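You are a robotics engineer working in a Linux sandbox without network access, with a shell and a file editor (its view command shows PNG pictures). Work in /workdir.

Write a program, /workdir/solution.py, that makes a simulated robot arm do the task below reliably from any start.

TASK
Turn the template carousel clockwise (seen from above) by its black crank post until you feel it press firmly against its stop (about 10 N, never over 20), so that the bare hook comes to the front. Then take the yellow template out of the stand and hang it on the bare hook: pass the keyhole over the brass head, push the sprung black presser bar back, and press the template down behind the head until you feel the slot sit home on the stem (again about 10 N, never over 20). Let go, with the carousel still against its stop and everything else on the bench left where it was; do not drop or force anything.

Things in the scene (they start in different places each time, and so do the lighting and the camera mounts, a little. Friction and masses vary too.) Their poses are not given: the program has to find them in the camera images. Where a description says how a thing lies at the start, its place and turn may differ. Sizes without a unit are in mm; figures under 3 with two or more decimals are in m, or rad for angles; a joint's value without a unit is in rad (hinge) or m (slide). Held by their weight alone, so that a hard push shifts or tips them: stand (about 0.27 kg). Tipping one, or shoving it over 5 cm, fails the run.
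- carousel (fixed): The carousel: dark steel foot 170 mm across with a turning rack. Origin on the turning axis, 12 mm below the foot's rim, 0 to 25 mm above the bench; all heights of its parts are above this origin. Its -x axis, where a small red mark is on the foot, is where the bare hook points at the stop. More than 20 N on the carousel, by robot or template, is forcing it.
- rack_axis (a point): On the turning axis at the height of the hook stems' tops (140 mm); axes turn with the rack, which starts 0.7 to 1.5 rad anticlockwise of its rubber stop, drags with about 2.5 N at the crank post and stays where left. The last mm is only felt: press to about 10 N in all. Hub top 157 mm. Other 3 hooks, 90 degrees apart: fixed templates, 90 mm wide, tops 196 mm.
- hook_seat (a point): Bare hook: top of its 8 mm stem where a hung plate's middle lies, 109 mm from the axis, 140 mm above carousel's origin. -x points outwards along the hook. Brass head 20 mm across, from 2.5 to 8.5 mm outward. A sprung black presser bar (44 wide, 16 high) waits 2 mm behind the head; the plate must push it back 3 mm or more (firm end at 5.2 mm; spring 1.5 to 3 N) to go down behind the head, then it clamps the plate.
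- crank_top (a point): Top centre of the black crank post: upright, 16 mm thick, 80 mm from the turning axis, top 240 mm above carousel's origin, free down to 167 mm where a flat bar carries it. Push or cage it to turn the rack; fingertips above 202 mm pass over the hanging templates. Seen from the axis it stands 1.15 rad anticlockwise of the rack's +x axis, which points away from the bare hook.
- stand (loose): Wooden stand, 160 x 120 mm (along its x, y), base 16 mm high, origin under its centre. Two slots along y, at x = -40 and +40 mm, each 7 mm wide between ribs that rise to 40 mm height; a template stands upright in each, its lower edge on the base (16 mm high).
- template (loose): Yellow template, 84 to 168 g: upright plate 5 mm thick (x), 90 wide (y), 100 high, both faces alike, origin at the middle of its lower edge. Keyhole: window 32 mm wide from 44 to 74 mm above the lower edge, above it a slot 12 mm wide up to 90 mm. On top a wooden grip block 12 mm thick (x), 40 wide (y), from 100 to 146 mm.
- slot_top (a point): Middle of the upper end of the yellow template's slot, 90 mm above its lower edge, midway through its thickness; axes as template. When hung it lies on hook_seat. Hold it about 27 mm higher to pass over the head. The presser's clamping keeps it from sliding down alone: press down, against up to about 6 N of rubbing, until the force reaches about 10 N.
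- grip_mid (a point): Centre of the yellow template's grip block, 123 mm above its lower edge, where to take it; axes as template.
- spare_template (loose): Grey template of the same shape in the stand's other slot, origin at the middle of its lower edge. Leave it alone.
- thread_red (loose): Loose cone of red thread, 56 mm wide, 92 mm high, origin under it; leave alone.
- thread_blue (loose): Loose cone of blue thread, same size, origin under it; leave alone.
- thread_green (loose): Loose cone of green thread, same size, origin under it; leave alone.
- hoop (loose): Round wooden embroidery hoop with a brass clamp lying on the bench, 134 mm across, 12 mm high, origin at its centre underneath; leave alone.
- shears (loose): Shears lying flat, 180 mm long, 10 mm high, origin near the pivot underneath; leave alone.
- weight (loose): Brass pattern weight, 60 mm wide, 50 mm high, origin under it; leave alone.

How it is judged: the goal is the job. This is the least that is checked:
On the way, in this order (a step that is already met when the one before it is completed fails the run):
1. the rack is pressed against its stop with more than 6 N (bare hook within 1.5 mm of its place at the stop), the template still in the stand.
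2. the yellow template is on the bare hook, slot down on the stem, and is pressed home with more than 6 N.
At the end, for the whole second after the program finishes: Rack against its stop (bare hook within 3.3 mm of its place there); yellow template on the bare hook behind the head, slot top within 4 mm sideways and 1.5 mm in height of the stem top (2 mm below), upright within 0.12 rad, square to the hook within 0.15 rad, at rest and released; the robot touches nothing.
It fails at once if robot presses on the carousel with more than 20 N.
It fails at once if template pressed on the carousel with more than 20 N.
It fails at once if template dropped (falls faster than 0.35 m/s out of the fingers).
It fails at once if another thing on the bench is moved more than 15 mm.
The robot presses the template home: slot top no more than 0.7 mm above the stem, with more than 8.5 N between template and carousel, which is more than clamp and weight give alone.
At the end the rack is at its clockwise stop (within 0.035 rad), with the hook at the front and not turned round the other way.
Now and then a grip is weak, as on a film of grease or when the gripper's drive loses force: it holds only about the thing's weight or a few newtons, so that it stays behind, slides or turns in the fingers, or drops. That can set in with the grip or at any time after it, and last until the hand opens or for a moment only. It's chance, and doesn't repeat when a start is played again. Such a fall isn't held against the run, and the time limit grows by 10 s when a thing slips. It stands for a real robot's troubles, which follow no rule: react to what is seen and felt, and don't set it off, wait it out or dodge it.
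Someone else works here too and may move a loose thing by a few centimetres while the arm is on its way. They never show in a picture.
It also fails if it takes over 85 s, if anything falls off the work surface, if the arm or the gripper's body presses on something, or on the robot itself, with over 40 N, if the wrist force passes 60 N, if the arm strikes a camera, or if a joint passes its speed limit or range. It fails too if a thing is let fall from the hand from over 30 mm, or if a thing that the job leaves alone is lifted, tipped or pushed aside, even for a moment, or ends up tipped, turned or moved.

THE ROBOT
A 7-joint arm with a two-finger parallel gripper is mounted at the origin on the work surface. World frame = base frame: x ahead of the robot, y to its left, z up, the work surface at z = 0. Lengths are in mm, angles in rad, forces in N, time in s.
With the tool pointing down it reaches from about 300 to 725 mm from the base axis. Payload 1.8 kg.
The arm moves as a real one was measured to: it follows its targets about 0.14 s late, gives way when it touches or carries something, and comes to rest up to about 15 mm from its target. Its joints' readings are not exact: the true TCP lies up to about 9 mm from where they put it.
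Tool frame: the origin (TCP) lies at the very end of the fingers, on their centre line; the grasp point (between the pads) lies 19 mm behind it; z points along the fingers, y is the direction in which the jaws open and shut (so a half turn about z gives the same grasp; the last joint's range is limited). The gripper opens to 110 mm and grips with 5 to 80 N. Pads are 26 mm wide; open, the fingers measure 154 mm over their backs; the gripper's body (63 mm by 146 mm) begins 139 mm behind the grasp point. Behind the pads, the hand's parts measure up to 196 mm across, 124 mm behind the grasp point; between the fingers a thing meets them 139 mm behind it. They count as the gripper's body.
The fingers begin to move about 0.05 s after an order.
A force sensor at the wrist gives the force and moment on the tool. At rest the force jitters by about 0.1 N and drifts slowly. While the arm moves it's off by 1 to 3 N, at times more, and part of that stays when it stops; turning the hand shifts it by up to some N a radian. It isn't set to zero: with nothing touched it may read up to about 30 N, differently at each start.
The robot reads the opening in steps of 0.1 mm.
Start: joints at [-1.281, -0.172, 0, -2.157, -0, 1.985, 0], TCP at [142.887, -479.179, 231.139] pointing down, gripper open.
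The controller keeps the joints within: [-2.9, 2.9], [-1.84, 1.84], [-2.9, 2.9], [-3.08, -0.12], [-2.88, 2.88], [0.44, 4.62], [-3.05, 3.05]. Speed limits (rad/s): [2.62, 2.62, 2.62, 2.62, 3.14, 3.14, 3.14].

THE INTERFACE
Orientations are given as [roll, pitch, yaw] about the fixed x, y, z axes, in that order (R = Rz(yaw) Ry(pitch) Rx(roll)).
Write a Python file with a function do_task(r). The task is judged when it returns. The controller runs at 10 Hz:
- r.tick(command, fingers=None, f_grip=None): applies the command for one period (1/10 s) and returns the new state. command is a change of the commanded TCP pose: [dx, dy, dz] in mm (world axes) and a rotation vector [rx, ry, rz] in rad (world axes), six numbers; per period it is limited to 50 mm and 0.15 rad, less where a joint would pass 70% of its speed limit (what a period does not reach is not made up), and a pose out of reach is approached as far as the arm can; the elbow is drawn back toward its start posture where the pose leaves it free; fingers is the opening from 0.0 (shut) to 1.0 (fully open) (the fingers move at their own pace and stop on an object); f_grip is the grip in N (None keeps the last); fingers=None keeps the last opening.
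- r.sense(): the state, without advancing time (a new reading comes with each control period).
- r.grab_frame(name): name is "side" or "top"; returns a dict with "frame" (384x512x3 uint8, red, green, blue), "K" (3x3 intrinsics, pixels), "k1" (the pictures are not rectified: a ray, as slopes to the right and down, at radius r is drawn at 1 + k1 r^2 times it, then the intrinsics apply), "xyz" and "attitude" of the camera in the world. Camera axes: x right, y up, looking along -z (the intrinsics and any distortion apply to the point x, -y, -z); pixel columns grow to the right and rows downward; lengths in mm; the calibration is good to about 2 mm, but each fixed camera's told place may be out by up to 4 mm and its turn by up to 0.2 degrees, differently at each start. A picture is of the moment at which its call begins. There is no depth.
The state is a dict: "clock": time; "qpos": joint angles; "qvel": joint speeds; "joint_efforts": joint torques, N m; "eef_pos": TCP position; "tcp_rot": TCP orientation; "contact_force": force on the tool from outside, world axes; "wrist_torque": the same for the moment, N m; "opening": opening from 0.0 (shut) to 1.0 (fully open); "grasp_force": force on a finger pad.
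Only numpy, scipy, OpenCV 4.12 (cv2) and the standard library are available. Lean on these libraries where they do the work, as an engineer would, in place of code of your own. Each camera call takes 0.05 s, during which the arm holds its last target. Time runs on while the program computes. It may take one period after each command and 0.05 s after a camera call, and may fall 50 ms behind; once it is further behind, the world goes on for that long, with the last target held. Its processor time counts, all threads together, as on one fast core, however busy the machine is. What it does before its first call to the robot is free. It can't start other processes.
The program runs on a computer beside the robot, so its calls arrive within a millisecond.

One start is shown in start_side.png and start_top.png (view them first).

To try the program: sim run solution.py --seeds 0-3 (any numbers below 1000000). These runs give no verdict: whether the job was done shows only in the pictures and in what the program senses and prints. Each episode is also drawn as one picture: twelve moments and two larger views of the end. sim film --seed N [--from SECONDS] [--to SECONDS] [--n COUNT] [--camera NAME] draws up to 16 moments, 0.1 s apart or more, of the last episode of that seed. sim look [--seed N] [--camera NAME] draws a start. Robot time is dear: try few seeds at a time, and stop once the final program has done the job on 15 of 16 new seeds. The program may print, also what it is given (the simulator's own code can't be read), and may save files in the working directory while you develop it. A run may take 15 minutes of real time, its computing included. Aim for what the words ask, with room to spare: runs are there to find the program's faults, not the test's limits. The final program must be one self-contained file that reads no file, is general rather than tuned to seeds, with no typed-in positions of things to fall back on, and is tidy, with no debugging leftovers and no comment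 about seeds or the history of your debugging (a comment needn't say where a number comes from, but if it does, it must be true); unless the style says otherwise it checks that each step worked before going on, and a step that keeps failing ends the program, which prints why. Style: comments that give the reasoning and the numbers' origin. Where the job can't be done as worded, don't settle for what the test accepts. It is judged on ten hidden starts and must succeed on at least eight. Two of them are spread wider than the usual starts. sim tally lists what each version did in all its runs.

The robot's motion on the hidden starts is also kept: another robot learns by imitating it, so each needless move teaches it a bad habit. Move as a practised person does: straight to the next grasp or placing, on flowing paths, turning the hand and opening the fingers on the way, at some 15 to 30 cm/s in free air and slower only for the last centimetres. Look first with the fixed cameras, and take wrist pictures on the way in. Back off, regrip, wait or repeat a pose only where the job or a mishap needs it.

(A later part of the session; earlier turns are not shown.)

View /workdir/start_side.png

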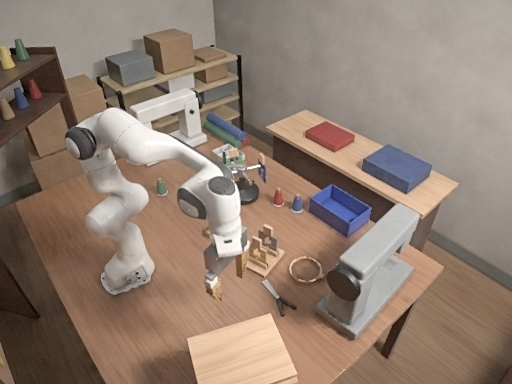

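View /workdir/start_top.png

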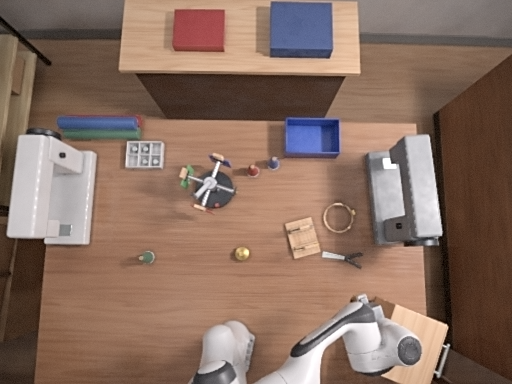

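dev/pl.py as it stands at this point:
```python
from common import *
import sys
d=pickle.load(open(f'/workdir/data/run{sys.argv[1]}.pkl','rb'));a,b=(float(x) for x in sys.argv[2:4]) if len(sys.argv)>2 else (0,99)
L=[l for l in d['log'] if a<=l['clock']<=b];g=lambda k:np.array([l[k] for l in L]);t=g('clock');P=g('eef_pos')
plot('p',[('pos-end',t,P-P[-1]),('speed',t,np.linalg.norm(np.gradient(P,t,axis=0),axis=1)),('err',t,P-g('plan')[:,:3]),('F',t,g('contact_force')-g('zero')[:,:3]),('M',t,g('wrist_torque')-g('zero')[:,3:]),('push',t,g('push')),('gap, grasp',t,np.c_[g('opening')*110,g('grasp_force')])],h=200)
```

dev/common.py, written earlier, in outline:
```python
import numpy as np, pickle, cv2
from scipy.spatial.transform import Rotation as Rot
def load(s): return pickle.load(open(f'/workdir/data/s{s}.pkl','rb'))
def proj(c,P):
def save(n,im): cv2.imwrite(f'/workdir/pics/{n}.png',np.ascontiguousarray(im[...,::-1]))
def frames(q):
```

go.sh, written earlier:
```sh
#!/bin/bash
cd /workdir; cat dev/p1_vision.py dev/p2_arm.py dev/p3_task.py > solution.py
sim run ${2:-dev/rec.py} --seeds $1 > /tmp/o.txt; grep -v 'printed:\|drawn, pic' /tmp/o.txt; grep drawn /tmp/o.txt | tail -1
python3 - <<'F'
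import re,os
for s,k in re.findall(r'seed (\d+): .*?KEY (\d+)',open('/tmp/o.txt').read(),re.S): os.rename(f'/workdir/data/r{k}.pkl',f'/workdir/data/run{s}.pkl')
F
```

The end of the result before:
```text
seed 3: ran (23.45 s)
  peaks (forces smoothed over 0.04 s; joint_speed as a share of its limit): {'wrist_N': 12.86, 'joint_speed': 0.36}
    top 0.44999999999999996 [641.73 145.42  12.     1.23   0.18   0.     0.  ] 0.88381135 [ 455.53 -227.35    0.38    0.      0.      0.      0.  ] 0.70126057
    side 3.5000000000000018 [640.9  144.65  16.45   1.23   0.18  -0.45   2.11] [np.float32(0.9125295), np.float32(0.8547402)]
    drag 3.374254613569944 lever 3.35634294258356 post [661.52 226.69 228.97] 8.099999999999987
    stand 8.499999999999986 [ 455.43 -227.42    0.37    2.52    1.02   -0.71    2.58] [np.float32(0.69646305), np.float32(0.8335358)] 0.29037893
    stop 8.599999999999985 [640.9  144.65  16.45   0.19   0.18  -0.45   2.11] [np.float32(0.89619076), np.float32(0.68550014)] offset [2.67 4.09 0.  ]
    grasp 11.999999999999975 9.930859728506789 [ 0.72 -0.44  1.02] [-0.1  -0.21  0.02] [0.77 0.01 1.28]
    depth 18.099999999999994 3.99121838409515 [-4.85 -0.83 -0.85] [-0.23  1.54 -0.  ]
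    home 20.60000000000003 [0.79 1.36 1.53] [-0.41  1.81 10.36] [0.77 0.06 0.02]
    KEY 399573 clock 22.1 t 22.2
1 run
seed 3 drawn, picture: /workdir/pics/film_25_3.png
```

```bash
cd /workdir/dev; python3 pl.py 3
```

View /workdir/pics/p.png

View /workdir/pics/film_25_3.png

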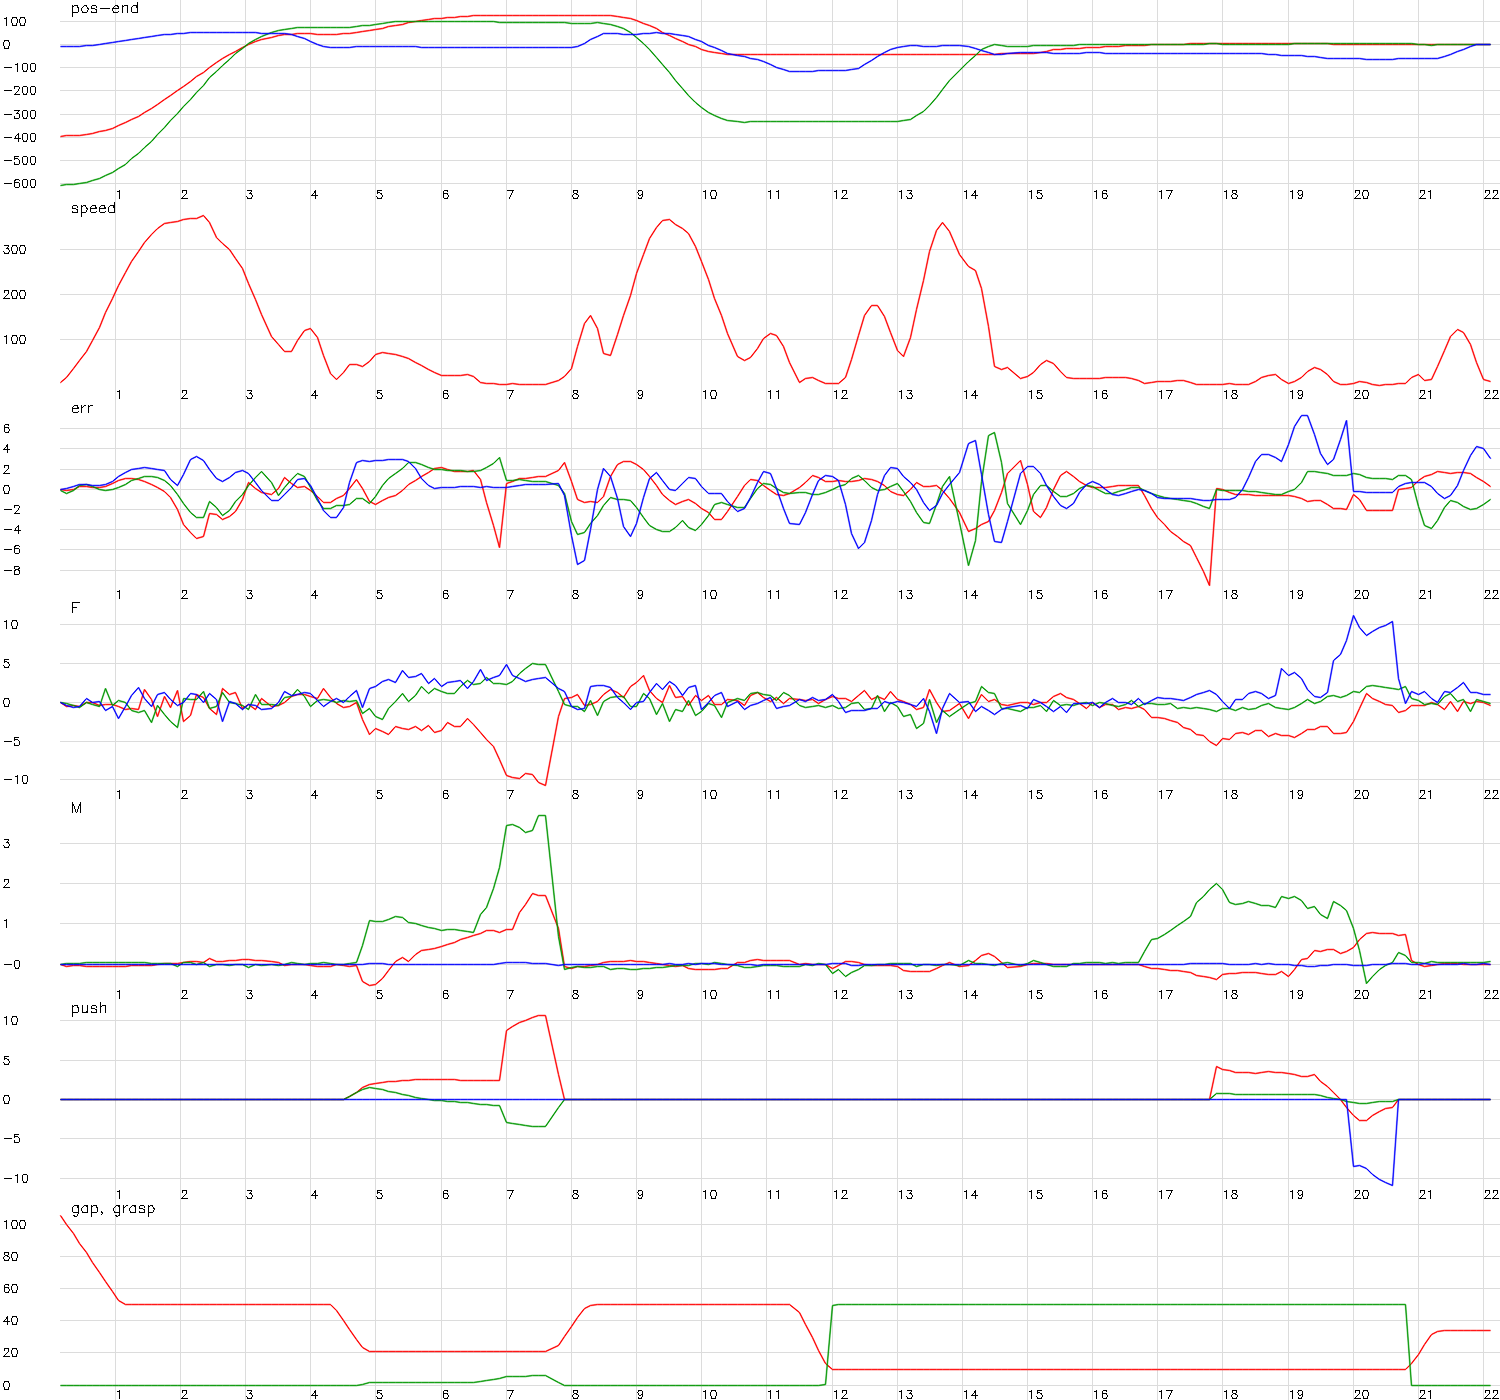

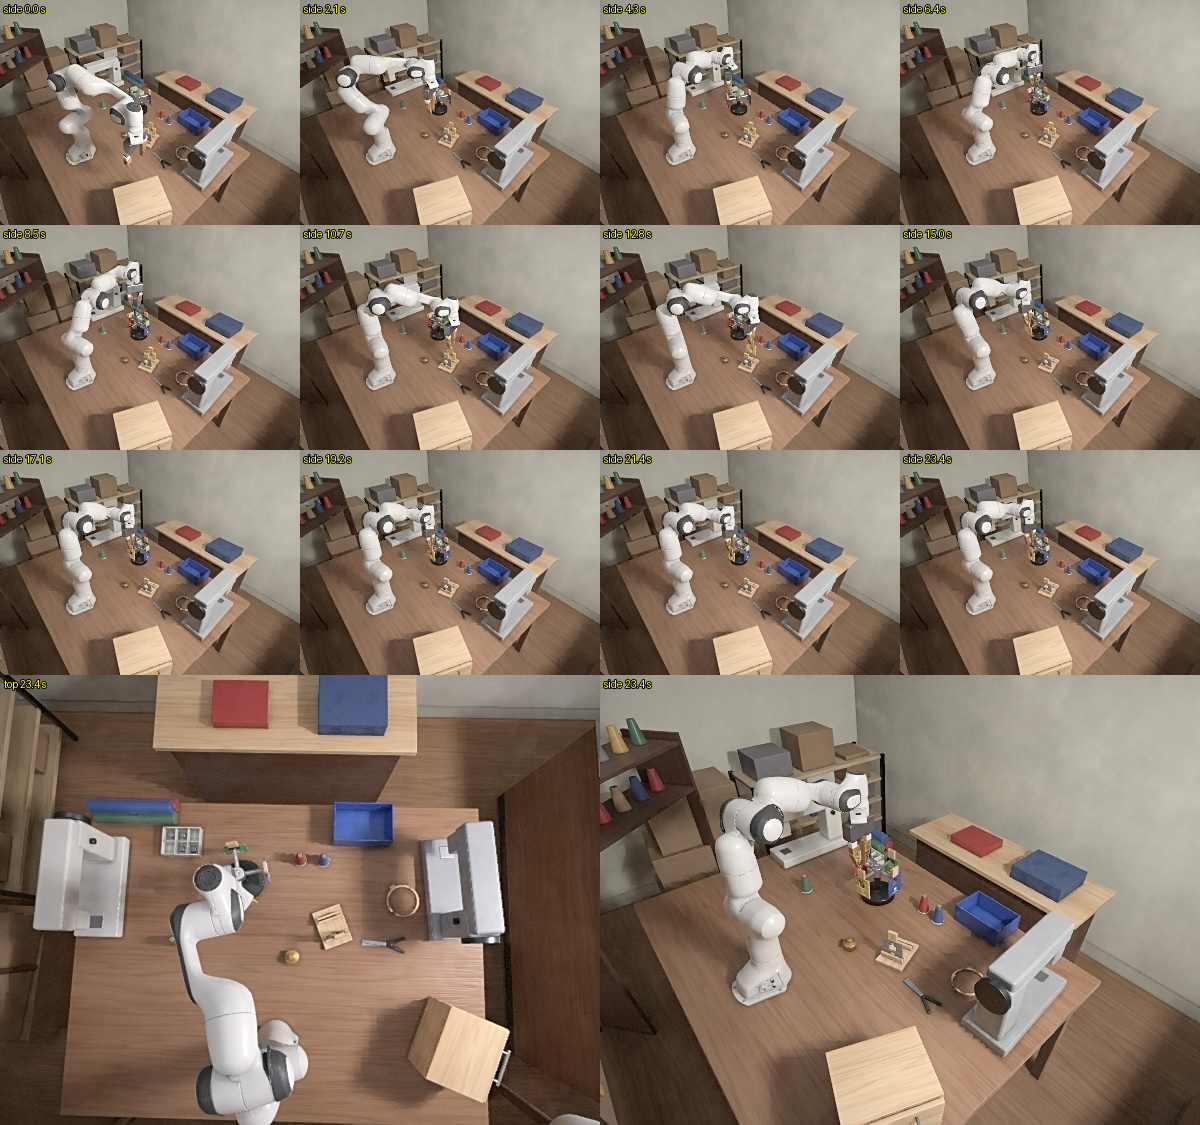

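```bash
cd /workdir; dev/go.sh 0,1,2,4,5,6,7 | sed 's/np.float32//g'; cat > dev/fr.py <<'E'
from common import *
import sys
rows=[]
for s in sys.argv[2:]:
    d=pickle.load(open(f'/workdir/data/run{s}.pkl','rb'));row=[]
    for i in eval(sys.argv[1]):
        c=np.zeros((350,350,3),np.uint8)
        if i<len(d['fr']):
            f=d['fr'][i];x,y=proj(f,f['s']['eef_pos']-[0,0,40]).astype(int);im=np.pad(f['frame'],((40,40),(40,40),(0,0)))
            c=cv2.resize(im[y+5:y+75,x+5:x+75],None,fx=5,fy=5,interpolation=cv2.INTER_LANCZOS4);cv2.putText(c,'%s %d %.1f'%(s,i,f['s']['clock']),(2,14),0,.5,(255,255,0))
        row.append(c)
    rows.append(np.hstack(row))
save('z1',np.vstack(rows))
E
cd dev; python3 fr.py "[5,6,7,8,9]" 0 1 2 3 4
```

View /workdir/pics/z1.png

```text
seed 0: ran (22.05 s)
  peaks (forces smoothed over 0.04 s; joint_speed as a share of its limit): {'wrist_N': 12.16, 'joint_speed': 0.45}
    top 0.44999999999999996 [659.9  -10.09  12.     1.05  -0.3    0.     0.  ] 0.89143145 [ 511.46 -172.21   -0.05    0.      0.      0.      0.  ] 0.66880584
    side 3.0000000000000013 [660.71  -9.88   8.23   1.05  -0.3   -3.3    8.21] [(0.9223813), (0.7730786)]
    drag 1.7082282362035934 lever 0.5146558420327083 post [713.31  51.16 221.01] 7.799999999999988
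    stand 8.199999999999987 [ 511.42 -172.26   -0.06    1.29    0.98   -3.65    5.79] [(0.6719309), (0.80821216)] 0.27594584
    stop 8.299999999999986 [660.71  -9.88   8.23  -0.3   -0.3   -3.3    8.21] [(0.87412155), (0.62385905)] offset [-0.37  1.09  0.  ]
    grasp 10.69999999999998 9.815384615384616 [-0.26 -0.56  0.68] [0.   0.08 0.  ] [0.52 0.28 0.61]
    depth 16.39999999999997 4.634395959898241 [-4.7   0.58 -0.83] [0.34 1.66 0.07]
    home 19.20000000000001 [ 1.72  0.46 -7.26] [-0.41 -0.46 10.67] [-0.06  0.33  0.07]
    KEY 391667 clock 20.7 t 20.8
seed 1: ran (24.45 s)
  peaks (forces smoothed over 0.04 s; joint_speed as a share of its limit): {'wrist_N': 13.54, 'joint_speed': 0.49}
    top 0.44999999999999996 [616.02 197.87  12.     1.22   0.26   0.     0.  ] 0.8206424 [ 437.66 -151.22    0.15    0.      0.      0.      0.  ] 0.6779486
    side 3.600000000000002 [616.68 198.67   8.57   1.22   0.26   8.57   7.9 ] [(0.8609335), (0.7852454)]
    drag 4.096940262359176 lever -8.216119231536615 post [635.58 270.3  221.17] 8.499999999999988
    stand 8.799999999999986 [ 437.51 -151.01    3.29   -1.8     1.55   10.95    6.33] [(0.688581), (0.6654426)] -0.40287274
    stop 8.999999999999986 [616.68 198.67   8.57   0.26   0.26   8.57   7.9 ] [(0.8219062), (0.68805313)] offset [ 6.06 -7.33  0.  ]
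    grasp 12.299999999999976 9.815384615384616 [ 0.64  0.77 -0.65] [ 0.01 -0.04  0.  ] [ 0.54 -0.2   0.79]
    depth 18.6 6.156743078600769 [-4.28 -0.91 -0.41] [-0.43  1.6   0.09]
    home 21.600000000000044 [ 3.03  1.35 -4.09] [-0.18  2.51  9.66] [0.92 0.15 0.07]
    KEY 376635 clock 23.1 t 23.2
seed 2: ran (23.95 s)
  peaks (forces smoothed over 0.04 s; joint_speed as a share of its limit): {'wrist_N': 13.73, 'joint_speed': 0.31}
    top 0.44999999999999996 [611.17  33.94  12.     0.93  -0.24   0.     0.  ] 0.8961656 [ 511.36 -382.03   -0.61    0.      0.      0.      0.  ] 0.77265
    side 3.1000000000000014 [610.06  33.41  18.38   0.93  -0.24  -4.28  -4.36] [(0.9237825), (0.79305845)]
    drag 3.1896207234011693 lever 1.7987873881679897 post [658.12  97.74 230.7 ] 7.499999999999989
    stand 7.799999999999988 [ 511.18 -382.12   -0.6    -0.25    0.77   -4.37   -2.4 ] [(0.7421374), (0.712746)] 0.36173826
    stop 7.999999999999988 [610.06  33.41  18.38  -0.26  -0.24  -4.28  -4.36] [(0.846123), (0.7241614)] offset [-2.05  1.97  0.  ]
    grasp 11.599999999999977 9.815384615384616 [-0.33  0.68  1.39] [0.03 0.01 0.  ] [1.1  0.18 1.52]
    depth 18.199999999999996 3.186458976952122 [-4.31  0.9  -0.96] [0.54 1.55 0.06]
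    home 21.100000000000037 [ 0.29 -0.32  1.78] [-0.4  -0.18 10.95] [0.05 0.23 0.06]
    KEY 386311 clock 22.6 t 22.7
seed 4: ran (23.1 s)
  peaks (forces smoothed over 0.04 s; joint_speed as a share of its limit): {'wrist_N': 12.8, 'joint_speed': 0.34}
    top 0.44999999999999996 [628.08 161.3   12.     0.96  -0.04   0.     0.  ] 0.88961357 [ 447.4  -314.42    0.1     0.      0.      0.      0.  ] 0.71942866
    side 3.600000000000002 [628.73 162.02   8.72   0.96  -0.04  -3.61   1.03] [(0.91545564), (0.8375572)]
    drag 4.114017324961443 lever 0.32747048210304164 post [667.13 235.49 221.26] 8.099999999999987
    stand 8.499999999999986 [ 447.63 -314.42    0.1     1.32    0.32   -2.26   -0.29] [(0.7192871), (0.8089107)] 0.24652962
    stop 8.599999999999985 [628.73 162.02   8.72  -0.03  -0.04  -3.61   1.03] [(0.86458176), (0.75101715)] offset [3.61 1.43 0.  ]
    grasp 12.499999999999973 9.815384615384616 [-0.16 -0.49  1.99] [-0.12  0.01 -0.  ] [1.04 0.15 1.37]
    depth 19.500000000000014 7.0059540861219345 [-4.27  0.5  -0.52] [0.12 1.58 0.06]
    home 21.800000000000047 [ 3.06 -0.67  8.77] [-0.44 -0.06 11.1 ] [-0.12  0.23  0.02]
    Stopped: shoulder
    KEY 377280 clock 21.8 t 21.8
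seed 5: ran (24.35 s)
  peaks (forces smoothed over 0.04 s; joint_speed as a share of its limit): {'wrist_N': 12.58, 'joint_speed': 0.5}
    top 0.44999999999999996 [637.94 170.01  12.     0.61  -0.15   0.     0.  ] 0.8818569 [ 452.5  -217.88   -0.23    0.      0.      0.      0.  ] 0.707537
    side 3.700000000000002 [637.66 169.64  13.61   0.61  -0.15  -2.04  -2.71] [(0.9083944), (0.8259812)]
    drag 2.8486963197319506 lever 2.426802878227709 post [682.39 239.41 226.54] 7.899999999999988
    stand 8.199999999999987 [ 452.02 -218.12    2.91    0.07   -1.8    -0.46   -1.71] [(0.68695664), (0.7970385)] -0.27651417
    stop 8.299999999999986 [637.66 169.64  13.61  -0.13  -0.15  -2.04  -2.71] [(0.84315944), (0.6687329)] offset [3.18 1.4  0.  ]
    grasp 11.899999999999975 9.815384615384616 [-0.16 -1.02 -0.11] [-0.   -0.01  0.01] [0.51 0.07 0.93]
    depth 18.4 5.0104752614055466 [-4.3   0.95  0.42] [ 0.24  1.68 -0.  ]
    home 21.500000000000043 [ 1.05 -0.65 -3.56] [-0.42  2.26 10.73] [0.69 0.27 0.08]
    KEY 385549 clock 23.0 t 23.1
seed 6: ran (23.75 s)
  peaks (forces smoothed over 0.04 s; joint_speed as a share of its limit): {'wrist_N': 13.53, 'joint_speed': 0.45}
    top 0.44999999999999996 [620.81  98.33  12.     1.41  -0.08   0.     0.  ] 0.9044216 [ 452.87 -195.52    0.14    0.      0.      0.      0.  ] 0.7018802
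    side 3.2000000000000015 [620.89  98.35  11.6    1.41  -0.08   1.15  -3.23] [(0.93227965), (0.86000186)]
    drag 2.7653518945553404 lever 0.5478473543763954 post [661.98 169.21 222.65] 8.199999999999987
    stand 8.499999999999986 [ 452.85 -195.6     3.27    3.25   -1.74   -0.96   -2.73] [(0.70138276), (0.81071955)] -0.27223945
    stop 8.699999999999985 [620.89  98.35  11.6   -0.08  -0.08   1.15  -3.23] [(0.8647543), (0.77594256)] offset [2.97 0.52 0.  ]
    grasp 11.699999999999976 9.815384615384616 [ 1.19  0.28 -0.29] [-0.02 -0.09 -0.01] [ 0.49 -0.73  1.2 ]
    depth 17.89999999999999 5.444349852697463 [-4.15 -0.44 -0.51] [0.13 1.65 0.02]
    home 20.900000000000034 [ 2.27  0.68 -1.27] [-0.52  0.86 10.99] [0.51 0.29 0.03]
    KEY 413600 clock 22.4 t 22.5
seed 7: ran (22.3 s)
  peaks (forces smoothed over 0.04 s; joint_speed as a share of its limit): {'wrist_N': 12.82, 'joint_speed': 0.47}
    top 0.44999999999999996 [627.89 184.17  12.     0.78  -0.44   0.     0.  ] 0.8749559 [ 541.31 -338.52    0.51    0.      0.      0.      0.  ] 0.75680476
    side 3.700000000000002 [627.2  183.36  15.57   0.78  -0.44  -5.2   -2.03] [(0.9039275), (0.8037635)]
    drag 2.930434629043844 lever 1.9640154869658817 post [674.14 251.51 228.41] 7.39999999999999
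    stand 7.699999999999989 [ 541.3  -338.9     3.65    1.64   -1.64   -3.95    0.37] [(0.7720119), (0.7801814)] -0.30347022
    stop 7.799999999999988 [627.2  183.36  15.57  -0.41  -0.44  -5.2   -2.03] [(0.45329982), (0.26797378)] offset [-12.08  14.13   0.  ]
    grasp 11.799999999999976 9.58443438914027 [-1.05 -1.08  1.99] [-0.14  0.57  0.02] [1.3  1.21 1.42]
    depth 19.80000000000002 13.472114835299164 [-4.64  0.93 -0.02] [ 0.43  1.6  -0.17]
    home 21.000000000000036 [12.53 -0.34 25.7 ] [-0.86  0.06  9.66] [-0.37  0.42 -0.03]
    Stopped: shoulder
    KEY 373934 clock 21.0 t 21.0
7 run
seed 7 drawn, picture: /workdir/pics/film_32_7.png
```

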